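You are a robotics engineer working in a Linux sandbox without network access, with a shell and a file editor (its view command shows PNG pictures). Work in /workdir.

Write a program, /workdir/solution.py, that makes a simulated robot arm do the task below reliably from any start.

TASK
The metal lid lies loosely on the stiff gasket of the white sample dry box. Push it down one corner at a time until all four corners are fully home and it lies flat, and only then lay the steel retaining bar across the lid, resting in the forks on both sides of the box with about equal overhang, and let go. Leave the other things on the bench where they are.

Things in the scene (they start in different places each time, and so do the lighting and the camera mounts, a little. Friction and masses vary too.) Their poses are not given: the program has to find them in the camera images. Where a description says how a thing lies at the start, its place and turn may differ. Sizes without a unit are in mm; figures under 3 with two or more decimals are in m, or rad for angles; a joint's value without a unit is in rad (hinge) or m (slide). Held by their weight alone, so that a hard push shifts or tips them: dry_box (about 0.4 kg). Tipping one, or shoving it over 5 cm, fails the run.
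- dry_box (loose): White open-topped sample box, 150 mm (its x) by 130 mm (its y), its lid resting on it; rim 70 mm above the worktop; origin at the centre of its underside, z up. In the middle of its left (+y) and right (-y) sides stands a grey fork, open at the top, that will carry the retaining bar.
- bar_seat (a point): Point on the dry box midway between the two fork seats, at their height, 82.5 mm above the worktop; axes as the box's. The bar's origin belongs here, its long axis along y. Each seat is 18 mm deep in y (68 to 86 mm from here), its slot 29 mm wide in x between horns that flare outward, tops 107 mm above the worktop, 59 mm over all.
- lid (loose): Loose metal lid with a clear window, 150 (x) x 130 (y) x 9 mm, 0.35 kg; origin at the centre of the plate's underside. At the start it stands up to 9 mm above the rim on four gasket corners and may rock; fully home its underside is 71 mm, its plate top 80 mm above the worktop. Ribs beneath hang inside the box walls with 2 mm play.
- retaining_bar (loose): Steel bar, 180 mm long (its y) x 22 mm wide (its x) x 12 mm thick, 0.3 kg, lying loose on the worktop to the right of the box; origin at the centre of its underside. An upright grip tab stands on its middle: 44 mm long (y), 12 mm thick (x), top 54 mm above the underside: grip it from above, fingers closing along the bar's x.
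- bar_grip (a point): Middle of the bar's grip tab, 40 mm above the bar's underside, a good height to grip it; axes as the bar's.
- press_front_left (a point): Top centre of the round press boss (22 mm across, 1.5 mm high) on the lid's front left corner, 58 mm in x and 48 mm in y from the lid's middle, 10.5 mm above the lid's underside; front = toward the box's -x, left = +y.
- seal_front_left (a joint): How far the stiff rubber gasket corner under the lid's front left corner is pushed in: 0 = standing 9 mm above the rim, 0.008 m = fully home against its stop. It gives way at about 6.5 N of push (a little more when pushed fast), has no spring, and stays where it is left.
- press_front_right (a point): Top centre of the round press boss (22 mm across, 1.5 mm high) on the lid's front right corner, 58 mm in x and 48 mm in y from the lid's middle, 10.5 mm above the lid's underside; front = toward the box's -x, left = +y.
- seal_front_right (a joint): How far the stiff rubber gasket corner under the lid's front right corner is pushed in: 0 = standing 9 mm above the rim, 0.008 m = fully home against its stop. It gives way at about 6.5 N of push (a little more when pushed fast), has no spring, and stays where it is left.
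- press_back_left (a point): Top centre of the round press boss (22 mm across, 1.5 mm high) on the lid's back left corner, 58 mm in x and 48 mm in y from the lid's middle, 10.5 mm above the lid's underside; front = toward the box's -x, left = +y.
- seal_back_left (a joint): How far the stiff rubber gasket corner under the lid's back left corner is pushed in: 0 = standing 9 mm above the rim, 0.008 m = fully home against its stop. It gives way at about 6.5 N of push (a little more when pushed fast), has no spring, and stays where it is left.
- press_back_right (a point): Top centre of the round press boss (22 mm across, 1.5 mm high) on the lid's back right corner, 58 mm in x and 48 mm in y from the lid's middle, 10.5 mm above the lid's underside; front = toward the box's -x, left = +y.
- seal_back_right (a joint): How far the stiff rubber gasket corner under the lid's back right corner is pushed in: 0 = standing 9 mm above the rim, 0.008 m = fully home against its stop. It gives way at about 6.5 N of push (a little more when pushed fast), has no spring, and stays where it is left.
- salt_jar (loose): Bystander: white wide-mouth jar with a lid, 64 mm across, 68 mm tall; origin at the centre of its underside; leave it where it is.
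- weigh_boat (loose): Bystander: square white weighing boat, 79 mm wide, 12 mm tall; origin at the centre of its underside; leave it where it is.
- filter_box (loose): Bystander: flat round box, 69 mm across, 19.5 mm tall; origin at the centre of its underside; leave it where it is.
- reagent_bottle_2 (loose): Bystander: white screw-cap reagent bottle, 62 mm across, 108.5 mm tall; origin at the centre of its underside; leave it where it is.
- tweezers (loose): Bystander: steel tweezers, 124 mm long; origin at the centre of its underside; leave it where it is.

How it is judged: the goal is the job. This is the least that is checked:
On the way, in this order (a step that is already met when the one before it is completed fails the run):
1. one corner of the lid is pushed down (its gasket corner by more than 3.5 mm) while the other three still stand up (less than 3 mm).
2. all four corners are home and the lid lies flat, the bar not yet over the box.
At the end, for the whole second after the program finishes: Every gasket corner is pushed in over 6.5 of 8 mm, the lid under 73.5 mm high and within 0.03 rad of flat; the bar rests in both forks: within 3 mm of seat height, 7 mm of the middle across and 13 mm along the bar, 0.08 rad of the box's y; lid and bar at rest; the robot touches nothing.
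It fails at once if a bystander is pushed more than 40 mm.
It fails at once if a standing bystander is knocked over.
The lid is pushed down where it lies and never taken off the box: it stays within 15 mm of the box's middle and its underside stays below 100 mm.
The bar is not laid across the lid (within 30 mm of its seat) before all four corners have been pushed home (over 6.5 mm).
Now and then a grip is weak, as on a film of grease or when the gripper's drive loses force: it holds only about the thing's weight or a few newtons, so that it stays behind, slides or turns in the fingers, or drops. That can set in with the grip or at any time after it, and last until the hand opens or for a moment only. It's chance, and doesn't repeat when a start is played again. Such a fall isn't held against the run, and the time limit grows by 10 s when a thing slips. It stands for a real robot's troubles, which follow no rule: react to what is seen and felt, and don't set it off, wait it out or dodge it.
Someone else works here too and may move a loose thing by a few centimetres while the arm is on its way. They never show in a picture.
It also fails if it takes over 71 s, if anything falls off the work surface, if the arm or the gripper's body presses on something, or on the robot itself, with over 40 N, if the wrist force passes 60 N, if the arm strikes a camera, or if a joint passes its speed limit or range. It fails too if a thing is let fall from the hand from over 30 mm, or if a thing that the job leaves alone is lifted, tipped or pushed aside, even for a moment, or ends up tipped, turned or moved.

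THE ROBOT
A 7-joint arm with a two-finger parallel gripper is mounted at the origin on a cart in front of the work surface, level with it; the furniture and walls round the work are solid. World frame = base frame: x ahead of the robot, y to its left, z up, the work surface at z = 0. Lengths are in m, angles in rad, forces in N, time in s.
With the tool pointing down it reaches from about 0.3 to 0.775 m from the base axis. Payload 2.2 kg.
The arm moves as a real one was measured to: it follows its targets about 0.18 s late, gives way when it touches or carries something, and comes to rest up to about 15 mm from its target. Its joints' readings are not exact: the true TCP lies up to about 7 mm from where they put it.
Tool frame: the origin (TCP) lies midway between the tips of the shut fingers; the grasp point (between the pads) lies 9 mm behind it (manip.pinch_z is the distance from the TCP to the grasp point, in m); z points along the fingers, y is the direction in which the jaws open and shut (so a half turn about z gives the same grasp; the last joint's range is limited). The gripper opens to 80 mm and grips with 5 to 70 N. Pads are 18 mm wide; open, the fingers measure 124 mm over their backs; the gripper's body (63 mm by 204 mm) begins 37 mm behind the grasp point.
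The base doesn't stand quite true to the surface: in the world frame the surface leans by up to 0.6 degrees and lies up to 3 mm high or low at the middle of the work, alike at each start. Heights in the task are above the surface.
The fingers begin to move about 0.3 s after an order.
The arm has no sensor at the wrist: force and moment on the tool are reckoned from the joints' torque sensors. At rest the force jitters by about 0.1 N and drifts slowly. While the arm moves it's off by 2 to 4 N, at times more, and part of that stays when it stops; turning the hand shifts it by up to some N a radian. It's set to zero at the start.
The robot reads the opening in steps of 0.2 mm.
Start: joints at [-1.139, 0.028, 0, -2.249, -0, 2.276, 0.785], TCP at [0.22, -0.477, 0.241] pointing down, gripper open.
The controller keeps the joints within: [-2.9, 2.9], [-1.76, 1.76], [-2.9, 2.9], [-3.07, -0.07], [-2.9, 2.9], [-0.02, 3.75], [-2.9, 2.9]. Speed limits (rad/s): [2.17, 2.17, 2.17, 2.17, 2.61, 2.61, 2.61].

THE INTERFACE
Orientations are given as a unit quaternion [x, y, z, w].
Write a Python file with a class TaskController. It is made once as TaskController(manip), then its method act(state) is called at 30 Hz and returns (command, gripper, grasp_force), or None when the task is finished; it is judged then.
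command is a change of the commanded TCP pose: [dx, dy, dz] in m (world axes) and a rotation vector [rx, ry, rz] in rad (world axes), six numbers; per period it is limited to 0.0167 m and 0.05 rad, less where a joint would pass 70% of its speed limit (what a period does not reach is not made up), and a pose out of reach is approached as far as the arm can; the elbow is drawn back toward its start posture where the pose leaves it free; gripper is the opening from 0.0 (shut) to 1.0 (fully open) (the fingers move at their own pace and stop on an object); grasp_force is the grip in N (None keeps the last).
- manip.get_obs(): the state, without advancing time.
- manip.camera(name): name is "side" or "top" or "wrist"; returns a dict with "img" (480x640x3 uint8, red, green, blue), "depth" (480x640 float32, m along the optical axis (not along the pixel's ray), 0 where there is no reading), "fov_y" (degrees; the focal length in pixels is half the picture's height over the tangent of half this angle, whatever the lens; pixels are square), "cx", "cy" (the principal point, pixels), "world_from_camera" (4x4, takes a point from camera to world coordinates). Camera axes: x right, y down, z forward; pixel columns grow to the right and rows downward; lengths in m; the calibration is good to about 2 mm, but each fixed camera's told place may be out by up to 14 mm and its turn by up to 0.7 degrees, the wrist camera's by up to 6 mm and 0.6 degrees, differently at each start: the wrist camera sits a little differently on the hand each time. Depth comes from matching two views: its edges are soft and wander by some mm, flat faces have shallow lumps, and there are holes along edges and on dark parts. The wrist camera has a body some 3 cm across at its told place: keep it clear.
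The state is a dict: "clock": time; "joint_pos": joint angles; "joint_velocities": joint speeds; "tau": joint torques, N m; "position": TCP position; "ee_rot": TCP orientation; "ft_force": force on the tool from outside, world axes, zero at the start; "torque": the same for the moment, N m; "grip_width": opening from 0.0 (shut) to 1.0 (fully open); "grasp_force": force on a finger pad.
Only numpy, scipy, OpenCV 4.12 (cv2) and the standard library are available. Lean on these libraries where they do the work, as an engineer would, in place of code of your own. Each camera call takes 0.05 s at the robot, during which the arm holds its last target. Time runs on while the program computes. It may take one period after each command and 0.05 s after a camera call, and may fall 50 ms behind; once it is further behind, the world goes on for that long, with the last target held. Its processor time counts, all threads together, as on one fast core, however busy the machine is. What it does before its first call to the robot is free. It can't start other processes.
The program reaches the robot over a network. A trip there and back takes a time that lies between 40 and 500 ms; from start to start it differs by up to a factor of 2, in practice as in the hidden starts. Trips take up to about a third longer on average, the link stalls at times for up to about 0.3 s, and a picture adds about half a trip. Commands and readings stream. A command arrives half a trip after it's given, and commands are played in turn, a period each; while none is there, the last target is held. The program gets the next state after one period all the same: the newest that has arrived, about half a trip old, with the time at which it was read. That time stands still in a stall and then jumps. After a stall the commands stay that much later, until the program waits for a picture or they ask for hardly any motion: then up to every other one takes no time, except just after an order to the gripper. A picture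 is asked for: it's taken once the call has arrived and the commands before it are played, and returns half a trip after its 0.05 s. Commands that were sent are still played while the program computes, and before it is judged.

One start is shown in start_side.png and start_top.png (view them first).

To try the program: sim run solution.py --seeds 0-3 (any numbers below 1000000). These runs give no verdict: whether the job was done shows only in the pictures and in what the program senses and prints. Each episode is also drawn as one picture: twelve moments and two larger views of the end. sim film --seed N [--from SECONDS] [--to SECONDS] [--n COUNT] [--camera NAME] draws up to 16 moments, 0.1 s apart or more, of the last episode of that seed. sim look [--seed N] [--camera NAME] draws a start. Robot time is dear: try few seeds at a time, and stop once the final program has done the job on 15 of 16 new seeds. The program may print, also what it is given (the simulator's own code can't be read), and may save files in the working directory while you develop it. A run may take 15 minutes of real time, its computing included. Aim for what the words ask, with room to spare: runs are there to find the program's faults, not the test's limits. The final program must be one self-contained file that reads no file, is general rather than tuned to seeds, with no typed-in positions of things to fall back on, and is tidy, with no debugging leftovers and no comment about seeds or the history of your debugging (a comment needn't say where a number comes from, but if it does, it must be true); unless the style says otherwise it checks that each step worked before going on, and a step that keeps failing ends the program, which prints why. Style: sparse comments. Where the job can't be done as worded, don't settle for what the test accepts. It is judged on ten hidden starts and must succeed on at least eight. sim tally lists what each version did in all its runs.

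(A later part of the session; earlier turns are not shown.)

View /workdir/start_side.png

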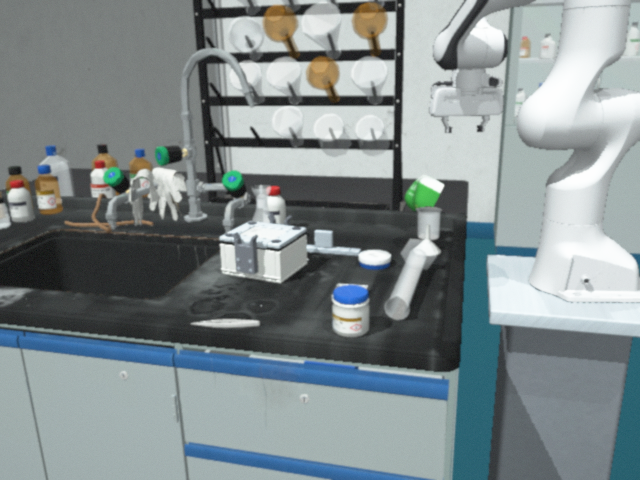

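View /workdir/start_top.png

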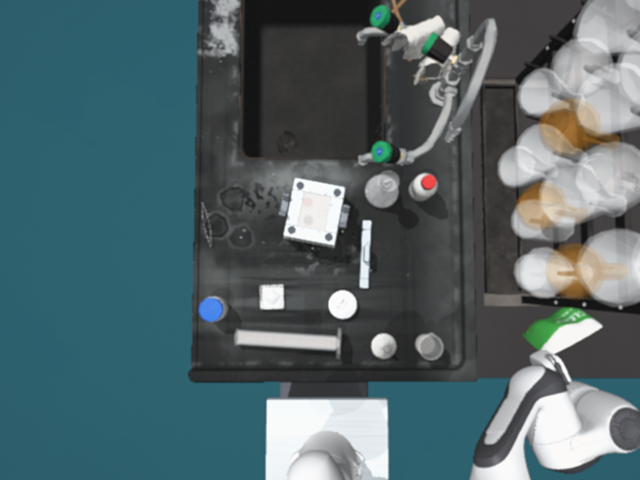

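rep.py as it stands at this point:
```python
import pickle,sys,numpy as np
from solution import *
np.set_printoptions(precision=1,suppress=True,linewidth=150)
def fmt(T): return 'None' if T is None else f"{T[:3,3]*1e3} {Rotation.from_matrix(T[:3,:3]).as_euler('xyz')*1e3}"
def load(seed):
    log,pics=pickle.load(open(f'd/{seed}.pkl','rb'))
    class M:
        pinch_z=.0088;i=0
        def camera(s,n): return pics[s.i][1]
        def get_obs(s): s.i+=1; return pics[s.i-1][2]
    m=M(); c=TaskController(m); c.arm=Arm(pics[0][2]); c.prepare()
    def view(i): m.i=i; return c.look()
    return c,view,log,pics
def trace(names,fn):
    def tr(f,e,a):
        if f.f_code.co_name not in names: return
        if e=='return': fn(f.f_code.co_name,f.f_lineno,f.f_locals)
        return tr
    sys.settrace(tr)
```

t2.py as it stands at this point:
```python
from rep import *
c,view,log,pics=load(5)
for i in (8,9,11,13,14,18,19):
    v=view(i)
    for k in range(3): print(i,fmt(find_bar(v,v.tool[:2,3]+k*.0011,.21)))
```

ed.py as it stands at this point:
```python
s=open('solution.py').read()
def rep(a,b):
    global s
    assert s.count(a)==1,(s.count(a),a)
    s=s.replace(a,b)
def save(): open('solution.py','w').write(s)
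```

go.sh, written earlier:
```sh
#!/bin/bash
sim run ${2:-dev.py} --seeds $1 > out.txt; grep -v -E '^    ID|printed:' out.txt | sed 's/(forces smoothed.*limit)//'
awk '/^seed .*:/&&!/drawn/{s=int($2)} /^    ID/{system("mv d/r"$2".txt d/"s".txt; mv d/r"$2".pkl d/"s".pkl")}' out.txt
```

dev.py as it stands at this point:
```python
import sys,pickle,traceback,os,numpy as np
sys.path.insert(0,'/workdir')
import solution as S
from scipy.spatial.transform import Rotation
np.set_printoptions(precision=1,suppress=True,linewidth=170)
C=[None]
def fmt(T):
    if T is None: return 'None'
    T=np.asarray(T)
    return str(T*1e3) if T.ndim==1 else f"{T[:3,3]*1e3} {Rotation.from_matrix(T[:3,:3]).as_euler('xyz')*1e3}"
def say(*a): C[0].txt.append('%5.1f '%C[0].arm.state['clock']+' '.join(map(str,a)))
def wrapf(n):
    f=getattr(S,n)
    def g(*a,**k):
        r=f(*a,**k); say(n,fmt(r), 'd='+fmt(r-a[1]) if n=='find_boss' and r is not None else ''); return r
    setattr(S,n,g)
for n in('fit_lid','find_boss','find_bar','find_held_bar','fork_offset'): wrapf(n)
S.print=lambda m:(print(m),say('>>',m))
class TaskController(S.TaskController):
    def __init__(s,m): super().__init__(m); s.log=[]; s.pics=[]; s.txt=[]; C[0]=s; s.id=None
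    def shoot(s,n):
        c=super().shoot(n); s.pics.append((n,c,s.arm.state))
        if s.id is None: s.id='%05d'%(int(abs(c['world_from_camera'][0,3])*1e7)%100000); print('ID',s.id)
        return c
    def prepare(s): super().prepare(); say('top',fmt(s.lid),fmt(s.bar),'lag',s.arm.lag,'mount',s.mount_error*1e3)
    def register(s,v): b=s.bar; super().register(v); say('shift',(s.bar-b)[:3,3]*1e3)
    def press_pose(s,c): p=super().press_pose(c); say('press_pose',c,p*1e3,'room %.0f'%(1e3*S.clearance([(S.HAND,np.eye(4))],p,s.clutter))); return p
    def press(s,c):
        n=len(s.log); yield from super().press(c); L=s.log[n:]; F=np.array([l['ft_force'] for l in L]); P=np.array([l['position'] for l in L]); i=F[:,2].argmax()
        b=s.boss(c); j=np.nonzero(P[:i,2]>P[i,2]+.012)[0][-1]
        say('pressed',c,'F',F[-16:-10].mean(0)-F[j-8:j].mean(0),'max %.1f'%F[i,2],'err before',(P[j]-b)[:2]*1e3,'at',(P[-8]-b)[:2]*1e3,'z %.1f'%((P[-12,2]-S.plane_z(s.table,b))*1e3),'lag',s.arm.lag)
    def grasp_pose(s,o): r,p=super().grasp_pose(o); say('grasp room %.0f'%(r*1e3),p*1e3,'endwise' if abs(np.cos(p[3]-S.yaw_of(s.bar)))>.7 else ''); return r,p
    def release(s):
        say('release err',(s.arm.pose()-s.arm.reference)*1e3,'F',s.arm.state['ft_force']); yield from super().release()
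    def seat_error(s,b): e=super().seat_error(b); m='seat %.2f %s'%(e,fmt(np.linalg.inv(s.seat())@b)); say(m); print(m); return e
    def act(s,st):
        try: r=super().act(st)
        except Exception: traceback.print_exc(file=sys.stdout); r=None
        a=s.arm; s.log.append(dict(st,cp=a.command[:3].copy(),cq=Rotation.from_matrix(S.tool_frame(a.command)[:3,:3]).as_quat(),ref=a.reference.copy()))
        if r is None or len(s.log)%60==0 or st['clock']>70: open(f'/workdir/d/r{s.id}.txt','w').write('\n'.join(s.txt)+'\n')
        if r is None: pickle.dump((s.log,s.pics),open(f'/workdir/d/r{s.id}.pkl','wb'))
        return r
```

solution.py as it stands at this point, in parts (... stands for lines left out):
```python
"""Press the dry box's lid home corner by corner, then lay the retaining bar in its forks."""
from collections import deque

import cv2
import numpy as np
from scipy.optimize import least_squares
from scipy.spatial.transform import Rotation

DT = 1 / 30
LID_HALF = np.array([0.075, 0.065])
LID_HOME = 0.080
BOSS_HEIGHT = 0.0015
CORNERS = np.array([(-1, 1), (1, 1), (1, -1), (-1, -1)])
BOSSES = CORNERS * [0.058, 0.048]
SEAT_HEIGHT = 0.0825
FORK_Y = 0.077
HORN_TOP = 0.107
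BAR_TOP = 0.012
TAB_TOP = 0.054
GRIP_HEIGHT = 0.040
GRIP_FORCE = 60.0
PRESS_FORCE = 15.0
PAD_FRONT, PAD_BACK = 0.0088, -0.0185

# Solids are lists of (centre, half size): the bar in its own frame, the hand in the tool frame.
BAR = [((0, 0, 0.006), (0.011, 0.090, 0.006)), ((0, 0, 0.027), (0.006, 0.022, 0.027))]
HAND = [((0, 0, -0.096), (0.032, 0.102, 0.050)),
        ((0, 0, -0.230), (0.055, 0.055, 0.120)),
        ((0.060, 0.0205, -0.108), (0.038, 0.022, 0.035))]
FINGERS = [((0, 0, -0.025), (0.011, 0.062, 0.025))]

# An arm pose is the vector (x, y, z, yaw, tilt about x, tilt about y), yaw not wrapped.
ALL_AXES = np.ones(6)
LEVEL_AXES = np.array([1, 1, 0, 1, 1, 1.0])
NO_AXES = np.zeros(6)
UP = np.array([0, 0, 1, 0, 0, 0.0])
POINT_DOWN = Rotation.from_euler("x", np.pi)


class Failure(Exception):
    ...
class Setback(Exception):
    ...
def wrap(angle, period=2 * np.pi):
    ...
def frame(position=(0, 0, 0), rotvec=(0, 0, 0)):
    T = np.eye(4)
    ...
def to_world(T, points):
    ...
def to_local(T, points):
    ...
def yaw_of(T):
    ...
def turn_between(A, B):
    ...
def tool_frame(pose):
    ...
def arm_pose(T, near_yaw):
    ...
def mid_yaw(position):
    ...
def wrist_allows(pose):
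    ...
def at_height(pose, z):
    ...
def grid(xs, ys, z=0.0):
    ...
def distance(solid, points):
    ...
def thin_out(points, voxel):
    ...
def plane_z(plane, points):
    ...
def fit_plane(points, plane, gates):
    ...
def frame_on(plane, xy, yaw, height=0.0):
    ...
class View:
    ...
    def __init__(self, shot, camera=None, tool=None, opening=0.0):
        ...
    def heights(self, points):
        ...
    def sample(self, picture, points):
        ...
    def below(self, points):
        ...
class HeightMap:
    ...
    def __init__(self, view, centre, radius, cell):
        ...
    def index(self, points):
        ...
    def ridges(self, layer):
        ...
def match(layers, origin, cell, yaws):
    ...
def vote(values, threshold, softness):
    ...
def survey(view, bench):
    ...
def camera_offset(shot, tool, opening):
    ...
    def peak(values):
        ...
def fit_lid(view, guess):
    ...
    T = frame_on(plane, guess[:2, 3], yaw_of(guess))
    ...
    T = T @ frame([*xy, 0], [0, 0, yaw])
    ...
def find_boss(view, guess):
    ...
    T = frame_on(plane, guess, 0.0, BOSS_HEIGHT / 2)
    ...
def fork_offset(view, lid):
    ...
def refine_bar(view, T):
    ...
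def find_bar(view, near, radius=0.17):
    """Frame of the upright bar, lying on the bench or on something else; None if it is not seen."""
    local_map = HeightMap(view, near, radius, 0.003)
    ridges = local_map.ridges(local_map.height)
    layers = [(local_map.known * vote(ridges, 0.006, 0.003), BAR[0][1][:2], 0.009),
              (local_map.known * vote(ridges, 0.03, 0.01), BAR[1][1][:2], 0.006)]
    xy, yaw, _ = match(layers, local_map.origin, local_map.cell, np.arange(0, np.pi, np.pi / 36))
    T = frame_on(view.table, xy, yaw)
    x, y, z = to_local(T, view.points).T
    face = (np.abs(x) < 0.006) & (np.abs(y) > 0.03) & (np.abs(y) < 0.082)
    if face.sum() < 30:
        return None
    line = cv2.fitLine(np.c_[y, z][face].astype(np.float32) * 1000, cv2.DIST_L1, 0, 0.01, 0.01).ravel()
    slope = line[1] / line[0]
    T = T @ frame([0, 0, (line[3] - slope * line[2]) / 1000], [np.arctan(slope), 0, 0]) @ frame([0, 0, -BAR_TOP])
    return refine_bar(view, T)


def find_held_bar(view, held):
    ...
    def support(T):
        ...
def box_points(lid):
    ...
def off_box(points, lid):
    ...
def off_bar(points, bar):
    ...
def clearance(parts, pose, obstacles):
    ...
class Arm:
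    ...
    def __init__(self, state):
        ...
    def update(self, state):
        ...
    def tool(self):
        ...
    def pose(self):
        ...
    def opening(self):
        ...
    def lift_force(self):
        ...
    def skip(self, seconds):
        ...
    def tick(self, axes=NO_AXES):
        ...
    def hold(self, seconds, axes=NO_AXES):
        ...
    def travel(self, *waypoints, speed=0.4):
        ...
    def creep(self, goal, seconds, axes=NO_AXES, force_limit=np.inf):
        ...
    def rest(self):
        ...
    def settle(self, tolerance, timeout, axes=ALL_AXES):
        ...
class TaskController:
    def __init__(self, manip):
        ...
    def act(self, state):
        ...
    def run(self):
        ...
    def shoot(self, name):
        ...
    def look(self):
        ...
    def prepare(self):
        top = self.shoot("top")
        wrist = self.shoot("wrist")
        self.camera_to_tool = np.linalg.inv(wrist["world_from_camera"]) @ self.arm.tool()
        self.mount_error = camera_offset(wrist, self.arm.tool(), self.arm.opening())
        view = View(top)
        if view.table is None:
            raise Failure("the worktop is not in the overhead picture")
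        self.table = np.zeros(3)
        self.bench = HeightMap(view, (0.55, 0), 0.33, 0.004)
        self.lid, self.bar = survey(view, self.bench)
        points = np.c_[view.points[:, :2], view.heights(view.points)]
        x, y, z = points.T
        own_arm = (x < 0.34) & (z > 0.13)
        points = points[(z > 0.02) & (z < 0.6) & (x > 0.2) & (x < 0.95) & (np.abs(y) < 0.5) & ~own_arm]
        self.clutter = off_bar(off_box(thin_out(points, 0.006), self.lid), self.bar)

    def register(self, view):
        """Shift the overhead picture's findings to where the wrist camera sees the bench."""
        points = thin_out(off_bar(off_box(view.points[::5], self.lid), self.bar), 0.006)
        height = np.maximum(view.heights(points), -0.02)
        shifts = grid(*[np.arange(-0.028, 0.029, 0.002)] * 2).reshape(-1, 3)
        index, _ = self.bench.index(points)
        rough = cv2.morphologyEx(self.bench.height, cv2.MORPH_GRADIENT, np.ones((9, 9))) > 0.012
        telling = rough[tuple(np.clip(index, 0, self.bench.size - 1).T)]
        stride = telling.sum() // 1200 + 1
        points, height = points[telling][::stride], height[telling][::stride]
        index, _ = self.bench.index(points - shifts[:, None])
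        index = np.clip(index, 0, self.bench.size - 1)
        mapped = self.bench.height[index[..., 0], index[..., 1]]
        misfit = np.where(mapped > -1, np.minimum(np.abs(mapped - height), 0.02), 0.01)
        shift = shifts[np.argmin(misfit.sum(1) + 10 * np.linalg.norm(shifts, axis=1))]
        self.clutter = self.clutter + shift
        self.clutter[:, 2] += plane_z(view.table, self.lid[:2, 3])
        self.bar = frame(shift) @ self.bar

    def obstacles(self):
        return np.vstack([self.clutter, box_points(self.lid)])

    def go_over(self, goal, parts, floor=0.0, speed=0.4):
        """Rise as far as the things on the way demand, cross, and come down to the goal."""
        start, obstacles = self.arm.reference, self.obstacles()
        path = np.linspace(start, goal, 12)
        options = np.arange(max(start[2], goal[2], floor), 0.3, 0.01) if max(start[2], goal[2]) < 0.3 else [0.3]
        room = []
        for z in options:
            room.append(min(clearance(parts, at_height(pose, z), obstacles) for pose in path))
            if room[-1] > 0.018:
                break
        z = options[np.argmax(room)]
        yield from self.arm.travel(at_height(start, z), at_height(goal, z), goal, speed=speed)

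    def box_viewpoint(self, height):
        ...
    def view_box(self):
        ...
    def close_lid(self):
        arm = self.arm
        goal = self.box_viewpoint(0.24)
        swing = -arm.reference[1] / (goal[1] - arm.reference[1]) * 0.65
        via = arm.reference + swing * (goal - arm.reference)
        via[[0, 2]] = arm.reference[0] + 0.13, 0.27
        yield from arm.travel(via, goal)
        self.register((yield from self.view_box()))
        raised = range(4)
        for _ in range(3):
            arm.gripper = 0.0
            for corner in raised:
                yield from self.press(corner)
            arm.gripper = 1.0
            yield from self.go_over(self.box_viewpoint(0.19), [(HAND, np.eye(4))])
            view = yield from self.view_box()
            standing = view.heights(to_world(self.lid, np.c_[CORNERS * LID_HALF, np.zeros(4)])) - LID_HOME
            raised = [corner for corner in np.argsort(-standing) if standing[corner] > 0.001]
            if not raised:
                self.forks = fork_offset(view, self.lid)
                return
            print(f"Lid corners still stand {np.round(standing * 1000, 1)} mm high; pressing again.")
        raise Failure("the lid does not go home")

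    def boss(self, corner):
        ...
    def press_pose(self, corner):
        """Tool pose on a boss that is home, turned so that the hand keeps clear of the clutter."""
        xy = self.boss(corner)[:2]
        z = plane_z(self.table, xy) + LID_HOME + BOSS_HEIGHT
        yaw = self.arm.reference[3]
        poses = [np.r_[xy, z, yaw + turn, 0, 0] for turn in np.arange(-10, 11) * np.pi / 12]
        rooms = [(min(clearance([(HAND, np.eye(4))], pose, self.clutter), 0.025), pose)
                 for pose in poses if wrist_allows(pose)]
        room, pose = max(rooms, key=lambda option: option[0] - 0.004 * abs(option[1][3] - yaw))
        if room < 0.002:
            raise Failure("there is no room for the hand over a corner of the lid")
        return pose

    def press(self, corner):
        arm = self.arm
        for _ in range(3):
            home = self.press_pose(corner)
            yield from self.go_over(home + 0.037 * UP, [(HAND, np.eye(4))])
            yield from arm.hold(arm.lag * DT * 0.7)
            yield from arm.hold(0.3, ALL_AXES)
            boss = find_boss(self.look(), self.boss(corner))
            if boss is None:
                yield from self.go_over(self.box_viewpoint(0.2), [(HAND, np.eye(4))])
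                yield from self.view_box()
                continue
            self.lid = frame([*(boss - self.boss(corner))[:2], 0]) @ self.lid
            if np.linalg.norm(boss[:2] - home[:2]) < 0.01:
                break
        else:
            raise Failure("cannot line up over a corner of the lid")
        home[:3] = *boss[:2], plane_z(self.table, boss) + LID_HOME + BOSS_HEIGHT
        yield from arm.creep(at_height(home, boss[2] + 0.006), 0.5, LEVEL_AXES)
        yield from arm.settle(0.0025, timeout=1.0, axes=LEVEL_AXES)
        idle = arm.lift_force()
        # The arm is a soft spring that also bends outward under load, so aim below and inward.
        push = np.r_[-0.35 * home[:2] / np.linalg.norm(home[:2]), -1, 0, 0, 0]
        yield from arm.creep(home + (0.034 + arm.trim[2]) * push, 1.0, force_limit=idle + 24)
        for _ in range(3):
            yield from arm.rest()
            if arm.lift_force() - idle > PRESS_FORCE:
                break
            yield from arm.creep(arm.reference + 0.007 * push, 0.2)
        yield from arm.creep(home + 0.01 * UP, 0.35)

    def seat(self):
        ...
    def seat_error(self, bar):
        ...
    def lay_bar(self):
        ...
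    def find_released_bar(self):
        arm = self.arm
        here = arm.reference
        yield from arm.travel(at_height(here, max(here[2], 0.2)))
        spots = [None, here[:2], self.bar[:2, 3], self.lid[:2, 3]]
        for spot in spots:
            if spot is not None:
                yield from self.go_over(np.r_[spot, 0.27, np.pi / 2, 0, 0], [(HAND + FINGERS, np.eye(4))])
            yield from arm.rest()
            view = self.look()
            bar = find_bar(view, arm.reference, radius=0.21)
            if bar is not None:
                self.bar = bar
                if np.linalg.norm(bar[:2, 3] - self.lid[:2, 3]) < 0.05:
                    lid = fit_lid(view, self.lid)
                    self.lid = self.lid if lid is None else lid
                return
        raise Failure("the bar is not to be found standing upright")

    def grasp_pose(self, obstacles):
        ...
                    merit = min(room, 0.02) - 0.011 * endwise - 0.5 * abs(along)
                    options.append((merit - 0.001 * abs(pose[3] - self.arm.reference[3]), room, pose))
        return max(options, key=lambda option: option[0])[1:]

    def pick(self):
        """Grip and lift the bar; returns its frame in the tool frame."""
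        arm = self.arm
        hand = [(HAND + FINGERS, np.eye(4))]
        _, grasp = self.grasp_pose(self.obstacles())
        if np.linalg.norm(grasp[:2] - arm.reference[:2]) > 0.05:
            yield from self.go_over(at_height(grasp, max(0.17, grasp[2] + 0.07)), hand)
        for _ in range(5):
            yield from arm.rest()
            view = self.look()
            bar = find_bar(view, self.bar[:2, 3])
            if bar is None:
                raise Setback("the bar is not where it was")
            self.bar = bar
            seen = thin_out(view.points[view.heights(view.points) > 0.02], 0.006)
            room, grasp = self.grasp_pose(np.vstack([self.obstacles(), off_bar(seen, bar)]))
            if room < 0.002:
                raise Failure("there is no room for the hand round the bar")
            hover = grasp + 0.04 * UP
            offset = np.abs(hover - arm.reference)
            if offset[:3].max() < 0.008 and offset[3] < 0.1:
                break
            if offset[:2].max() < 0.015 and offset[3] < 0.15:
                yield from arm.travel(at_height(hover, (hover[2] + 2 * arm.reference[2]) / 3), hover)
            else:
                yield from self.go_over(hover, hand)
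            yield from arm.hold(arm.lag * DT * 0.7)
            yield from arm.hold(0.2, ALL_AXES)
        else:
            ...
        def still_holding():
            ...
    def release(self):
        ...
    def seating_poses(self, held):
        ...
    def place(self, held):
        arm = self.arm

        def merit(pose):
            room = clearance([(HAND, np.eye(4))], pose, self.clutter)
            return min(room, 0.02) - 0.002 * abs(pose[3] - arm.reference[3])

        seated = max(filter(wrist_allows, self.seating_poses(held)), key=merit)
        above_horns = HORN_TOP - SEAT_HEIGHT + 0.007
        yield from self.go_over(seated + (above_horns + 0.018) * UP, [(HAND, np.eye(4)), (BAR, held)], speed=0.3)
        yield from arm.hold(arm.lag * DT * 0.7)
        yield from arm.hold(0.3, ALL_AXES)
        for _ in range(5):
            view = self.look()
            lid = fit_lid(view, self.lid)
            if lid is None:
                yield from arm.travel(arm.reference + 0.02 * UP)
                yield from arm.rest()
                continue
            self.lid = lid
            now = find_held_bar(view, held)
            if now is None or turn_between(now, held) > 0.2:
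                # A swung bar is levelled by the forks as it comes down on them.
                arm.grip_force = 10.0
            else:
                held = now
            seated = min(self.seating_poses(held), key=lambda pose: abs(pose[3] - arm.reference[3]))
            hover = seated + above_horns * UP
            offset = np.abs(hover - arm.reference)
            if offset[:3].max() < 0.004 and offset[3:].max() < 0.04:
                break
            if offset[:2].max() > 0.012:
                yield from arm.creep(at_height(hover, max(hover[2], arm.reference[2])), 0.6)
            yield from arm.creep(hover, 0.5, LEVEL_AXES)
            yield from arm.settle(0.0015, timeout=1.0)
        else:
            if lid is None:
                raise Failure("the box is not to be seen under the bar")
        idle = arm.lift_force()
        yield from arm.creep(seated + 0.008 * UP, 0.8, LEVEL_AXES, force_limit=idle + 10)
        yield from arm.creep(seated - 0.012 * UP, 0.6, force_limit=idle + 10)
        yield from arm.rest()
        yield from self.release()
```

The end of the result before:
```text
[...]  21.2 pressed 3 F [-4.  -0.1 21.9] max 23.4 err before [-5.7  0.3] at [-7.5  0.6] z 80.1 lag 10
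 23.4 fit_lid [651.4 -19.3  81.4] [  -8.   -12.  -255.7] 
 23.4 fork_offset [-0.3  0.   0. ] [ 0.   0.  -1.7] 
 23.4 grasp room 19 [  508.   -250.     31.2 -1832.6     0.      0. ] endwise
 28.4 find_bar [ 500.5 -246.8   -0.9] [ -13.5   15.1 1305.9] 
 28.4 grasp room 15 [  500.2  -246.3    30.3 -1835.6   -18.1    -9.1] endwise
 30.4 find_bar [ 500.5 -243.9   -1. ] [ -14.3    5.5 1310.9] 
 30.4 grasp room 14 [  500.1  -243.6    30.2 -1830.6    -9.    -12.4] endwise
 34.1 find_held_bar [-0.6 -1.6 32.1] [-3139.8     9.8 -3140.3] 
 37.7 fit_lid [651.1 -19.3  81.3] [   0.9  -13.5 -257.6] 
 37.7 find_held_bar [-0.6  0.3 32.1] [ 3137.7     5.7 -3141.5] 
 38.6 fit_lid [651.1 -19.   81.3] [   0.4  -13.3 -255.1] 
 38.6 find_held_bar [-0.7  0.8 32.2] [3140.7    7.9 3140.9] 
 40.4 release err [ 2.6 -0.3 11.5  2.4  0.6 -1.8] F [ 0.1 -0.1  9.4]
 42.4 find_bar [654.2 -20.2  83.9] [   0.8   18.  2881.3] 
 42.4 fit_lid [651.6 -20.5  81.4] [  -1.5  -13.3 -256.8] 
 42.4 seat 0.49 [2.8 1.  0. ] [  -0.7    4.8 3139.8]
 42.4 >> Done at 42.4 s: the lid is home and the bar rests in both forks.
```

```bash
cd /workdir; cat > t2.py <<'E'
from rep import *
for seed,idx in ((1,(2,7,8,9)),(3,(8,9)),(4,(2,7,8,9))):
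  c,view,log,pics=load(seed); c.register(view(2))
  o=[]
  for i in idx:
    v=view(i); P=v.points[v.heights(v.points)>.02]
    im=np.zeros((700,700,3),'u1')
    for Q,ch in((c.clutter,None),(P,1)):
        r=((.85-Q[:,0])*1300).astype(int); k=((.15-Q[:,1])*1300).astype(int); m=(r>=0)&(r<700)&(k>=0)&(k<700)
        col=cv2.applyColorMap(np.clip(Q[m,2]*1000,0,255).astype('u1')[:,None],cv2.COLORMAP_TURBO)[:,0]
        if ch is None:
            for a,b,z in zip(r[m],k[m],Q[m,2]): cv2.circle(im,(int(b),int(a)),2,(150,)*3 if z>.075 else (60,)*3,-1)
        else: im[r[m],k[m]]=col
    o.append(im)
  cv2.imwrite(f'm{seed}.png',np.hstack(o[-3:]))
cv2.imwrite('m.png',np.vstack([cv2.imread('m1.png'),cv2.imread('m4.png')]))
E
python3 t2.py
```

View /workdir/m.png

View /workdir/pics/film_23_4.png

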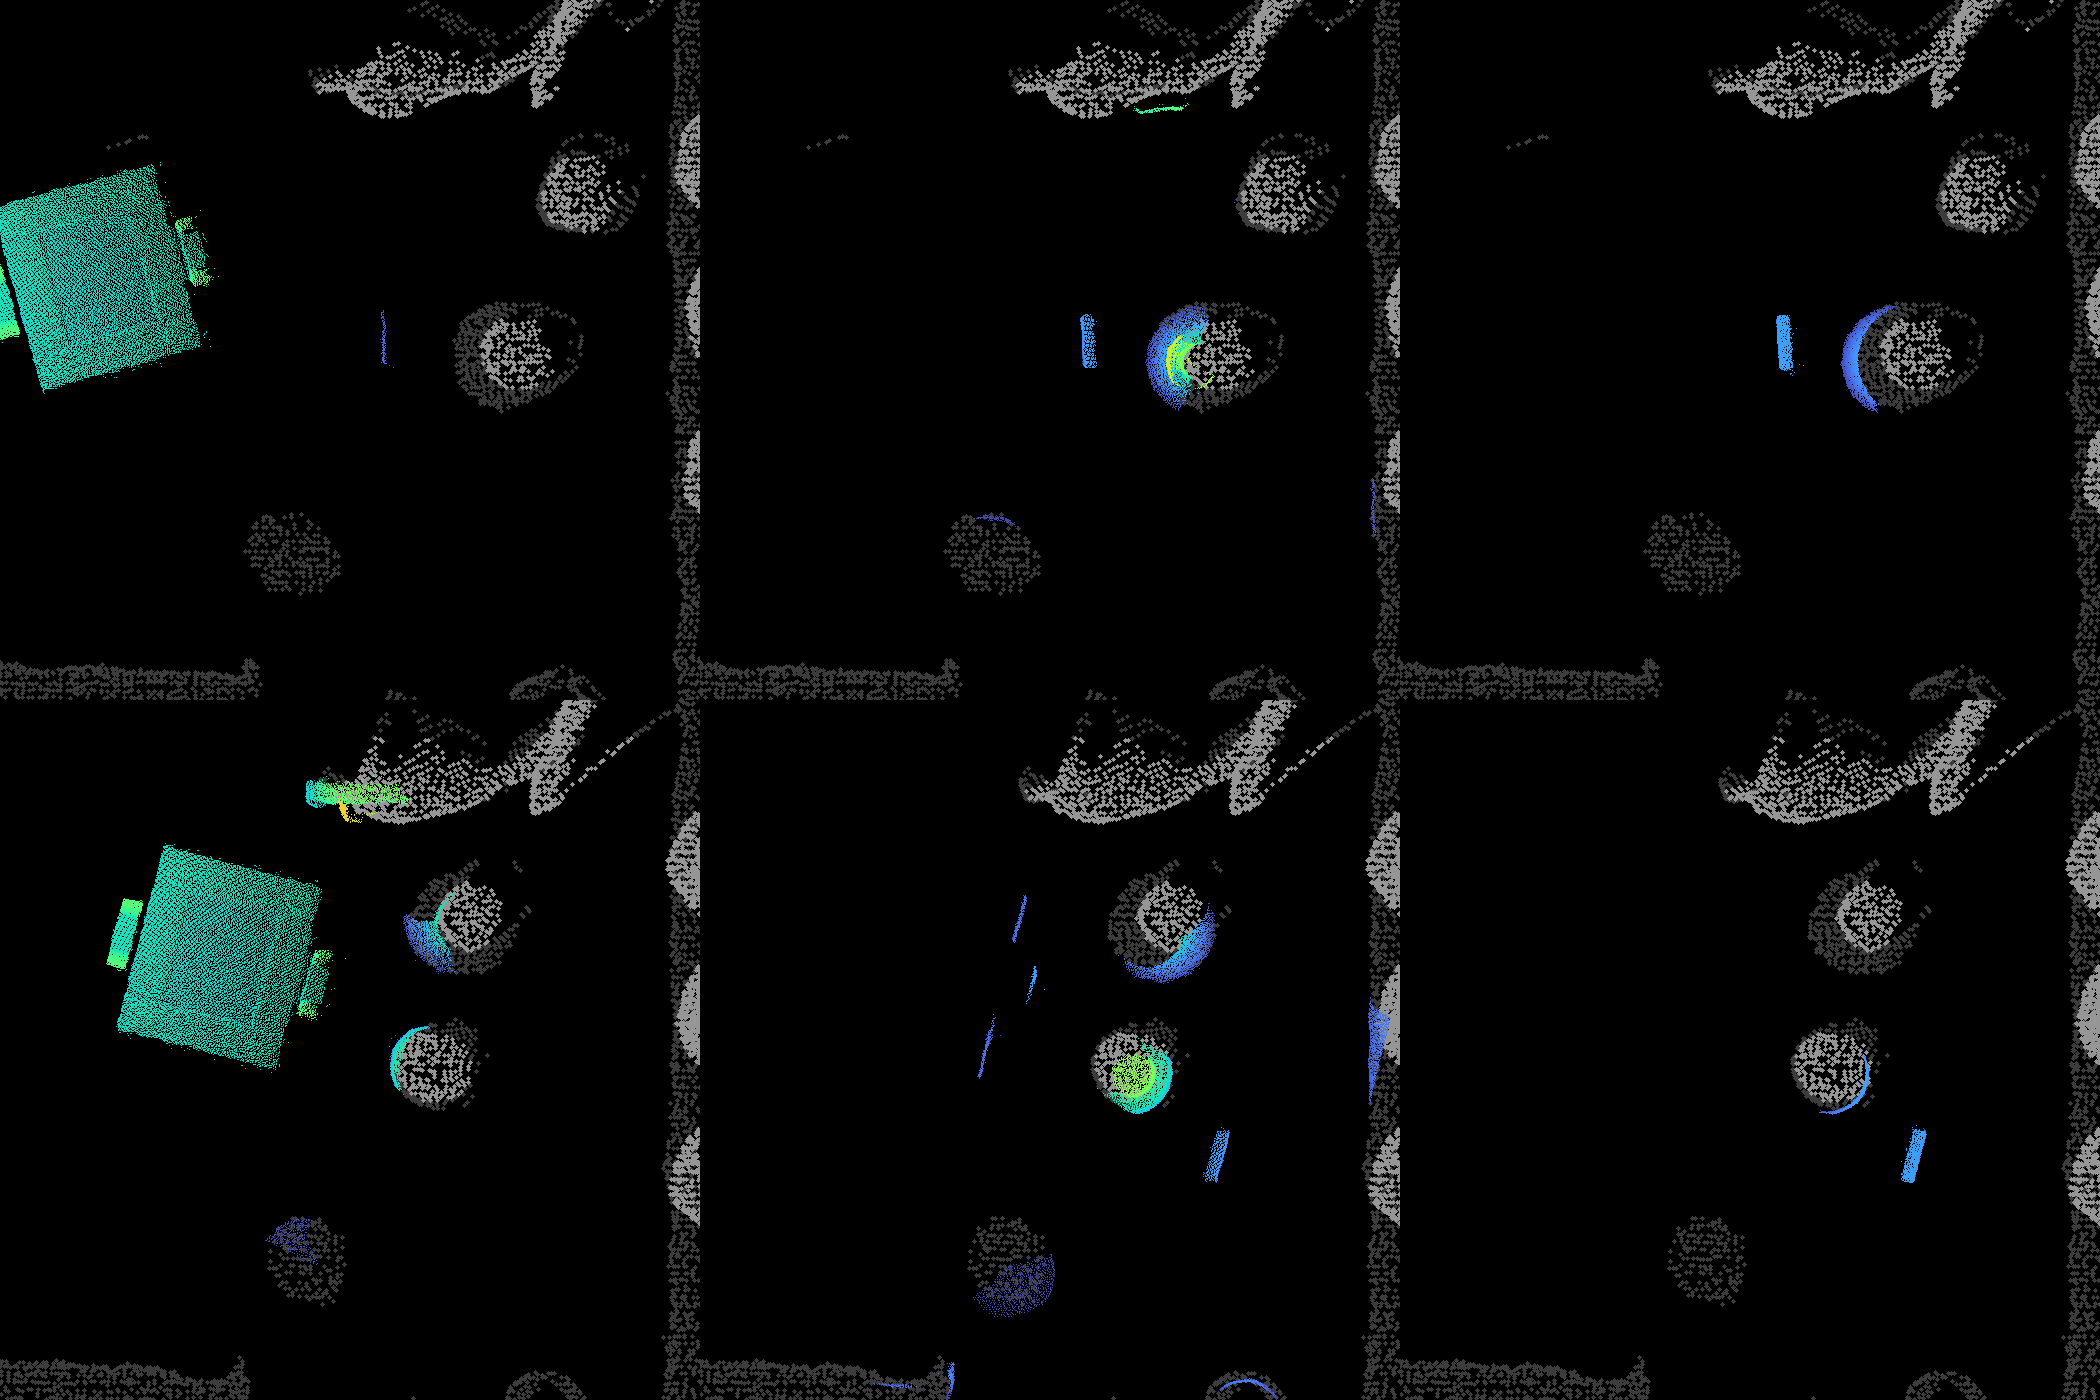

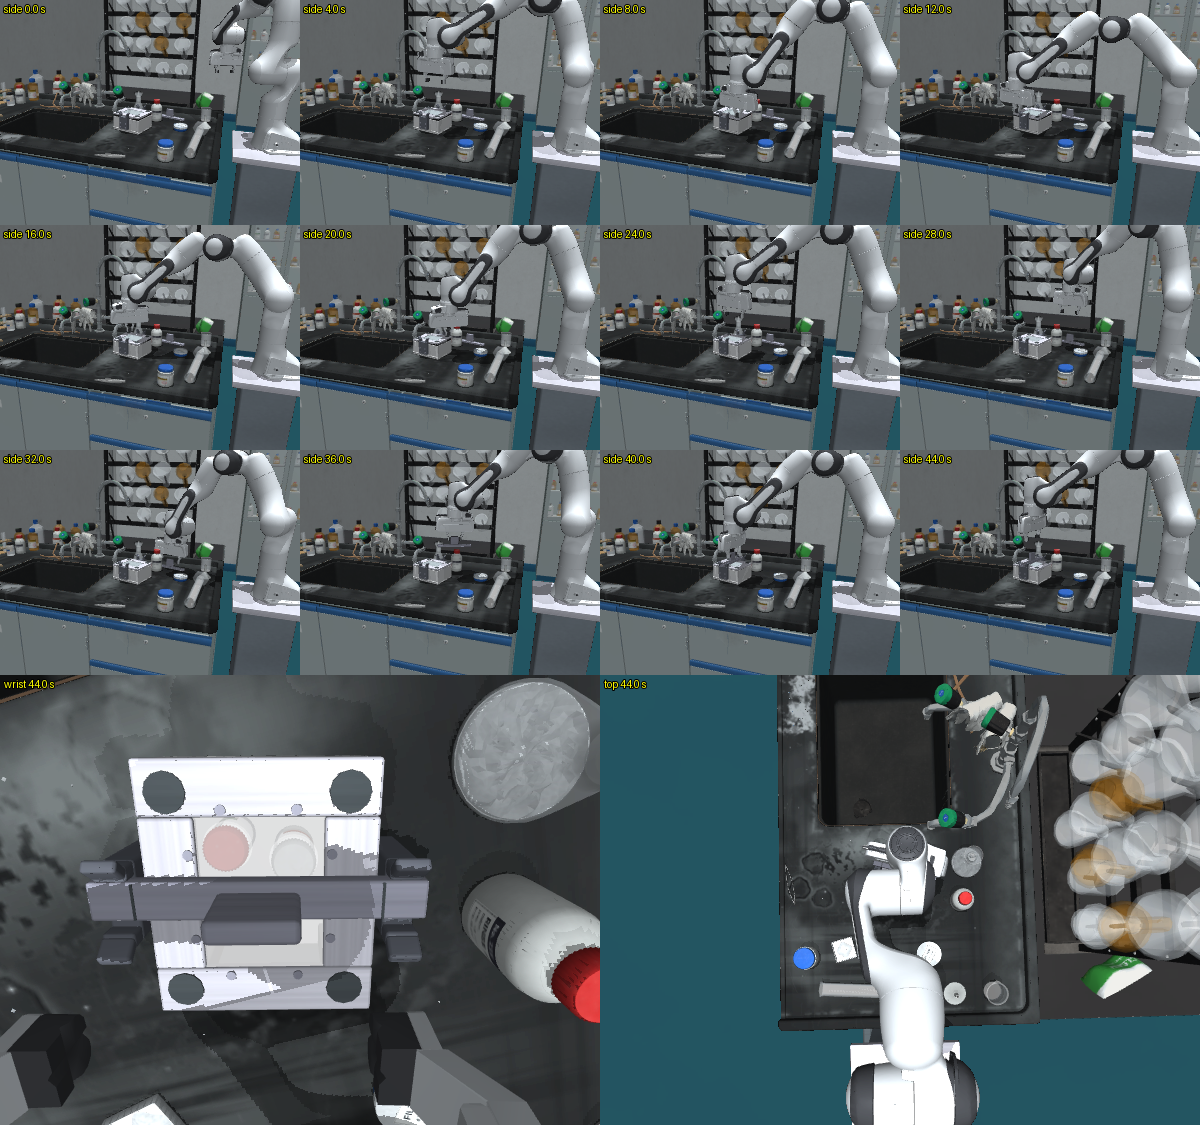

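```bash
cd /workdir; python3 - <<'E'
from ed import *
rep("""        ((0, 0, -0.230), (0.055, 0.055, 0.120)),
        ((0.060, 0.0205, -0.108), (0.038, 0.022, 0.035))]""","""        ((0, 0, -0.230), (0.050, 0.050, 0.120)),
        ((0.060, 0.0205, -0.108), (0.038, 0.022, 0.035)),
        ((0.060, 0, -0.150), (0.030, 0.030, 0.030))]""")
rep("""        self.clutter = off_bar(off_box(thin_out(points, 0.006), self.lid), self.bar)
""","""        points = off_bar(off_box(thin_out(points, 0.006), self.lid), self.bar)
        # From so far off, the tops of slim things come out too low.
        self.clutter = np.vstack([points, points[points[:, 2] > 0.085] + [0, 0, 0.02]])
""")
rep("np.arange(-0.028, 0.029, 0.002)","np.arange(-0.036, 0.037, 0.003)")
rep("""    def obstacles(self):
""","""    def note_clutter(self, view):
        tall = off_box(view.points[view.heights(view.points) > 0.06], self.lid)
        self.clutter = np.vstack([self.clutter, off_bar(thin_out(tall, 0.006), self.bar)])

    def obstacles(self):
""")
rep("""        self.register((yield from self.view_box()))
""","""        view = yield from self.view_box()
        self.register(view)
        self.note_clutter(view)
""")
rep("""                self.forks = fork_offset(view, self.lid)
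""","""                self.forks = fork_offset(view, self.lid)
                self.note_clutter(view)
""")
rep("if room[-1] > 0.018:","if room[-1] > 0.022:")
rep("def go_over(self, goal, parts, floor=0.0, speed=0.4):","def go_over(self, goal, parts, speed=0.4):")
rep("""        options = np.arange(max(start[2], goal[2], floor), 0.3, 0.01) if max(start[2], goal[2]) < 0.3 else [0.3]
""","""        options = max(start[2], goal[2]) + np.arange(0, 0.16, 0.01)
""")
rep("""        yield from arm.creep(at_height(home, boss[2] + 0.006), 0.5, LEVEL_AXES)
        yield from arm.settle(0.0025, timeout=1.0, axes=LEVEL_AXES)
""","""        yield from arm.creep(at_height(home, boss[2] + 0.007), 0.45, LEVEL_AXES)
        yield from arm.hold(arm.lag * DT, LEVEL_AXES)
        yield from arm.settle(0.0025, timeout=0.8, axes=LEVEL_AXES)
""")
rep("""        # The arm is a soft spring that also bends outward under load, so aim below and inward.
        push = np.r_[-0.35 * home[:2] / np.linalg.norm(home[:2]), -1, 0, 0, 0]
""","""        push = push_direction(home)
""")
rep("""def grid(""",'''def push_direction(pose):
    """The arm is a soft spring that bends outward under load, so a push aims a little inward."""
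    return np.r_[-0.28 * pose[:2] / np.linalg.norm(pose[:2]), -1, 0, 0, 0]


def grid(''')
rep("(0.034 + arm.trim[2])","(0.033 + arm.trim[2])")
rep("""    return refine_bar(view, T)
""","""    T = refine_bar(view, T)
    if T is not None and np.abs(view.heights(to_world(T, [(0, -0.09, 0), (0, 0.09, 0)]))).max() < 0.0025:
        return frame_on(view.table, T[:2, 3], yaw_of(T))
    return T
""")
a=s.index("    def grasp_pose"); b=s.index("    def pick(")
import ed
ed.s=ed.s[:ed.s.index("    def grasp_pose")]+'''    def grasp_pose(self):
        """Grip across the tab if the hand fits there, else on the tab's ends; lean the hand if that helps."""
        obstacles = off_bar(self.obstacles(), self.bar)
        obstacles = obstacles[np.hypot(*(obstacles[:, :2] - self.bar[:2, 3]).T) < 0.16]
        options = []
        for quarter, lean in product(range(4), (0, -0.25, 0.25)):
            grip = frame([0, 0, GRIP_HEIGHT], [0, 0, quarter * np.pi / 2]) @ frame(rotvec=[np.pi, 0, 0])
            tool = self.bar @ grip @ frame(rotvec=[0, lean, 0]) @ frame([0, 0, self.manip.pinch_z])
            pose = arm_pose(tool, mid_yaw(tool[:2, 3]))
            if wrist_allows(pose):
                room = min(clearance(OPEN_HAND, pose + z * UP, obstacles) for z in (0, 0.04, 0.08))
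                cost = 0.009 * (quarter % 2 == 0) + 0.005 * (lean != 0) + 0.001 * abs(pose[3] - self.arm.reference[3])
                options.append((min(room, 0.022) - cost, room, pose))
        return max(options, key=lambda option: option[0])[1:]

'''+ed.s[ed.s.index("    def pick("):]
rep("from collections import deque\n","from collections import deque\nfrom itertools import product\n")
rep("FINGERS = [((0, 0, -0.025), (0.011, 0.062, 0.025))]\n","""FINGERS = [((0, 0, -0.025), (0.011, 0.062, 0.025))]
SHUT_HAND = [(HAND, np.eye(4))]
OPEN_HAND = [(HAND + FINGERS, np.eye(4))]
""")
rep("""        hand = [(HAND + FINGERS, np.eye(4))]
        _, grasp = self.grasp_pose(self.obstacles())""","""        _, grasp = self.grasp_pose()""")
rep("""            seen = thin_out(view.points[view.heights(view.points) > 0.02], 0.006)
            room, grasp = self.grasp_pose(np.vstack([self.obstacles(), off_bar(seen, bar)]))
""","""            self.note_clutter(view)
            room, grasp = self.grasp_pose()
""")
rep("""        yield from arm.creep(seated + 0.008 * UP, 0.8, LEVEL_AXES, force_limit=idle + 10)
        yield from arm.creep(seated - 0.012 * UP, 0.6, force_limit=idle + 10)
""","""        yield from arm.creep(seated + 0.014 * UP, 0.5, LEVEL_AXES, force_limit=idle + 10)
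        yield from arm.hold(arm.lag * DT, LEVEL_AXES)
        yield from arm.creep(seated, 0.4, force_limit=idle + 10)
        yield from arm.creep(seated + 0.012 * push_direction(seated), 0.35, force_limit=idle + 12)
""")
ed.s=ed.s.replace(", hand)",", OPEN_HAND)").replace("[(HAND + FINGERS, np.eye(4))])","OPEN_HAND)").replace("[(HAND, np.eye(4)), (BAR, held)]","SHUT_HAND + [(BAR, held)]").replace("[(HAND, np.eye(4))])","SHUT_HAND)").replace("clearance([(HAND, np.eye(4))]","clearance(SHUT_HAND")
rep("clutter), 0.025), pose)","clutter), 0.028), pose)")
rep("offset[:3].max() < 0.008 and offset[3] < 0.1","offset[:3].max() < 0.008 and offset[3:].max() < 0.1")
rep("offset[:2].max() < 0.015 and offset[3] < 0.15","offset[:2].max() < 0.015 and offset[3:].max() < 0.15")
save()
s=open('dev.py').read()
s=s.replace("def grasp_pose(s,o): r,p=super().grasp_pose(o)","def grasp_pose(s): r,p=super().grasp_pose()")
open('dev.py','w').write(s)
E
./go.sh 6-10; ./go.sh 1; for i in 1 6 7 8 9 10; do echo == $i; grep -E 'pressed|room [0-4]?[0-9]( |$)|release|shift|top|None|>>' d/$i.txt; done
```

```text
seed 6: ran (44.93 s, 1.15 s of it while the program computed)
  peaks : {'wrist_N': 24.5, 'joint_speed': 0.32}
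    seat 0.73 [ 3.7 -0.3 -0.1] [   -0.1    20.3 -3133.3]
    Done at 43.3 s: the lid is home and the bar rests in both forks.
seed 7: ran (48.47 s, 1.35 s of it while the program computed)
  peaks : {'wrist_N': 24.1, 'joint_speed': 0.46}
    seat 0.40 [ 2.3  0.9 -0. ] [   0.4   -1.4 3140.7]
    Done at 46.9 s: the lid is home and the bar rests in both forks.
seed 8: ran (44.1 s, 1.02 s of it while the program computed)
  peaks : {'wrist_N': 26.7, 'joint_speed': 0.35}; upsets: ['retaining_bar was moved 16 mm at 27.2 s']
    seat 0.44 [ 2.6 -0.4 -0.2] [ -0.5 -12.2  -1. ]
    Done at 42.5 s: the lid is home and the bar rests in both forks.
seed 9: ran (44.39 s, 1.15 s of it while the program computed)
  peaks : {'wrist_N': 24.73, 'joint_speed': 0.41}; upsets: ['retaining_bar was moved 22 mm at 18.9 s']
    seat 0.45 [ 0.6  0.9 -0.1] [ -1.    4.3 -27.4]
    Done at 42.9 s: the lid is home and the bar rests in both forks.
seed 10: ran (47.67 s, 0.89 s of it while the program computed)
  peaks : {'wrist_N': 25.5, 'joint_speed': 0.43}
    seat 0.57 [ 2.3 -0.1 -0.2] [  -0.7    8.4 3127.5]
    Done at 46.2 s: the lid is home and the bar rests in both forks.
seed 6 drawn, picture: /workdir/pics/film_28_6.png
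seed 7 drawn, picture: /workdir/pics/film_28_7.png
seed 8 drawn, picture: /workdir/pics/film_28_8.png
seed 9 drawn, picture: /workdir/pics/film_28_9.png
seed 10 drawn, picture: /workdir/pics/film_28_10.png
5 run
seed 1: ran (44.24 s, 1.2 s of it while the program computed)
  peaks : {'wrist_N': 24.44, 'joint_speed': 0.64}
    seat 0.46 [ 2.  -0.1  0. ] [ 3.5 -1.2 -9.6]
    Done at 42.7 s: the lid is home and the bar rests in both forks.
seed 1 drawn, picture: /workdir/pics/film_29_1.png
1 run
== 1
  0.3 top [620.  98.  88.] [  0.    0.  261.8] [ 572. -126.    0.] [    0.      0.  -1483.5] lag 11 mount [-2.5 -5.  -0.9]
  4.7 shift [ 21. -27.   0.]
  9.3 pressed 0 F [-9.9 -0.1 22.5] max 25.0 err before [-1.2 -1.4] at [-3.3 -0.8] z 82.2 lag 11
 13.7 pressed 1 F [-5.7 -0.4 17.1] max 18.6 err before [0.4 0.5] at [1.1 1.3] z 81.8 lag 11
 18.0 pressed 2 F [-3.5 -0.6 15.4] max 18.7 err before [0.8 0.3] at [ 1.7 -0.2] z 81.6 lag 10
 23.0 pressed 3 F [-8.4  0.6 18.6] max 20.9 err before [-4.1 -0.8] at [-2.9 -1.3] z 80.8 lag 10
 24.8 grasp room 20 [ 593.  -153.    31.2 1658.1    0.    -0. ] endwise
 26.7 grasp room 17 [ 585.3 -153.4   30.7 1626.3 -262.6  -19.6] endwise
 29.1 grasp room 12 [ 585.8 -145.8   31.1 1629.9   -5.5   -7.8] endwise
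 30.9 grasp room 11 [ 585.6 -147.7   30.9 1627.6   -9.8   -7. ] endwise
 40.6 release err [  4.9   1.8  12.1 -12.7   3.2  -0.4] F [-0.5  8.5  3.4]
 42.7 >> Done at 42.7 s: the lid is home and the bar rests in both forks.
== 6
  0.3 top [500. 134.  88.] [  0.    0.  -87.3] [ 492. -254.    0.] [    0.      0.  -1047.2] lag 11 mount [ 0.5  1.4 -4.5]
  4.6 shift [ 9. -9.  0.]
  9.2 pressed 0 F [-7.1 -0.6 23.4] max 26.4 err before [-0.3 -1. ] at [-1.4  0. ] z 81.5 lag 11
 13.7 pressed 1 F [-2.3 -0.7 17.1] max 17.8 err before [0.4 0.5] at [1.9 1.3] z 80.8 lag 11
 18.9 pressed 2 F [-5.1 -1.3 19.8] max 19.8 err before [-4.1 -0.6] at [-1.5 -0.6] z 80.8 lag 11
 23.9 pressed 3 F [-5.3 -4.  19.1] max 28.7 err before [-2.9 -0.3] at [ 0.1 -0. ] z 80.2 lag 11
 25.6 grasp room 37 [ 501.  -263.    31.2  523.6   -0.    -0. ] 
 28.8 grasp room 38 [ 498.2 -255.1   30.4  475.    -8.3   -0.3] 
 30.8 grasp room 39 [ 498.9 -252.4   30.4  478.9   -5.9   -2.1] 
 41.4 release err [ 6.4  1.2 11.5  3.6 -2.8 -6.2] F [-9.4 -9.3  5.2]
 43.3 >> Done at 43.3 s: the lid is home and the bar rests in both forks.
== 7
  0.3 top [580. 150.  88.] [   0.     0.  -174.5] [ 488. -186.    0.] [    0.     0. -1309.] lag 11 mount [ 0.3 -2.3 -1.6]
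  4.5 shift [ 3. -6.  0.]
  9.2 pressed 0 F [-6.9 -4.9 22.1] max 24.4 err before [-0.8 -1.8] at [-2.8 -1.2] z 81.7 lag 11
 13.8 pressed 1 F [-6.  -1.7 18.6] max 20.2 err before [0.6 0.4] at [0.9 1.2] z 80.9 lag 11
 18.9 pressed 2 F [-6.9 -1.6 18. ] max 23.2 err before [-4.  -0.6] at [-2.8 -1.2] z 81.1 lag 11
 23.9 pressed 3 F [-9.  -1.9 15.4] max 29.0 err before [-4. -1.] at [-2.9 -1.1] z 79.9 lag 11
 25.7 grasp room 14 [ 491.  -192.    31.2  261.8   -0.    -0. ] 
 28.6 grasp room 12 [ 488.6 -191.1   30.8  239.6  -11.2   -2.2] 
 44.4 release err [ 5.4  1.  11.5  1.6  1.1 -3.3] F [-2.6  0.5  5. ]
 46.9 >> Done at 46.9 s: the lid is home and the bar rests in both forks.
== 8
  0.3 top [540.  98.  88.] [  0.    0.  174.5] [ 452. -198.    0.] [   0.     0.  -436.3] lag 11 mount [-1.1 -2.9 -1.4]
  4.8 shift [ 6. -3.  0.]
  9.4 pressed 0 F [-7.2 -0.3 24.5] max 26.7 err before [-0.2 -0.9] at [-2.4 -0.5] z 81.2 lag 11
 13.9 pressed 1 F [-7.1 -0.5 17.3] max 18.6 err before [0.7 0.4] at [0.9 1. ] z 80.9 lag 11
 19.0 pressed 2 F [-4.  -1.7 18.6] max 18.9 err before [-4.1 -0.4] at [-3.4 -0.8] z 80.5 lag 11
 24.1 pressed 3 F [-6.7 -0.6 14.6] max 31.0 err before [-3.2 -0.6] at [-2.8 -0.9] z 80.3 lag 11
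 40.5 release err [ 7.2  1.2 23.6  3.6 -6.1 -7.9] F [ 2.4  9.2 14.2]
 42.5 >> Done at 42.5 s: the lid is home and the bar rests in both forks.
== 9
  0.2 top [620.  18.  88.] [  0.    0.  174.5] [ 520. -162.    0.] [ 0.   0.  87.3] lag 11 mount [ 0.3  2.  -1.9]
  4.7 shift [-3. -9.  0.]
  9.3 pressed 0 F [-8.   2.2 23.8] max 22.8 err before [-1.2 -0.6] at [-3.4  0.2] z 81.0 lag 10
 13.6 pressed 1 F [-6.2 -2.  18.1] max 19.1 err before [0.4 0.3] at [1.  1.2] z 80.6 lag 11
 17.9 pressed 2 F [-3.4 -0.3 15.6] max 19.3 err before [0.6 0.5] at [1.3 0. ] z 80.4 lag 11
 22.9 pressed 3 F [-6.1  0.7 16.9] max 28.2 err before [-4.  -0.3] at [-3.3 -0.9] z 79.9 lag 11
 28.0 grasp room 19 [ 494.2 -184.4   31.9  138.4   26.6 -262.3] endwise
 30.2 grasp room 20 [ 493.3 -182.2   31.7  138.9   28.2 -261.9] endwise
 40.9 release err [  3.6   0.7  11.6 -16.9  -2.1 -10.1] F [-3.   2.   1.5]
 42.9 >> Done at 42.9 s: the lid is home and the bar rests in both forks.
== 10
  0.3 top [556.  94.  88.] [   0.     0.  -261.8] [556. -94.   0.] [  0.    0.  349.1] lag 11 mount [-3.6 -4.3  2.3]
  4.3 shift [  9. -12.   0.]
  9.3 pressed 0 F [-8.1 -1.4 25.1] max 27.0 err before [-0.5 -1.2] at [-2.2 -0.4] z 81.7 lag 13
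 13.9 pressed 1 F [-7.  -0.1 18.8] max 20.0 err before [1.2 0.1] at [1.6 0.9] z 81.0 lag 13
 19.0 pressed 2 F [-5.7 -1.3 17.4] max 21.0 err before [-3.9  0.1] at [-2.4 -0.3] z 81.0 lag 12
 24.2 pressed 3 F [-5.2 -1.1 19.5] max 21.2 err before [-3.5  0.2] at [-1.2 -0.1] z 80.3 lag 12
 26.0 grasp room 17 [  565.   -106.     31.2 -1221.7    -0.      0. ] 
 30.6 grasp room 23 [  562.1  -101.9    31.5 -1213.6    -6.8   -17.1] 
 32.6 grasp room 25 [  560.8   -99.2    31.5 -1210.1    -4.1   -17.9] 
 44.3 release err [ 4.9  1.1 11.4 -0.1  1.9 -5.3] F [ 0.9 -3.3  6.4]
 46.2 >> Done at 46.2 s: the lid is home and the bar rests in both forks.
```

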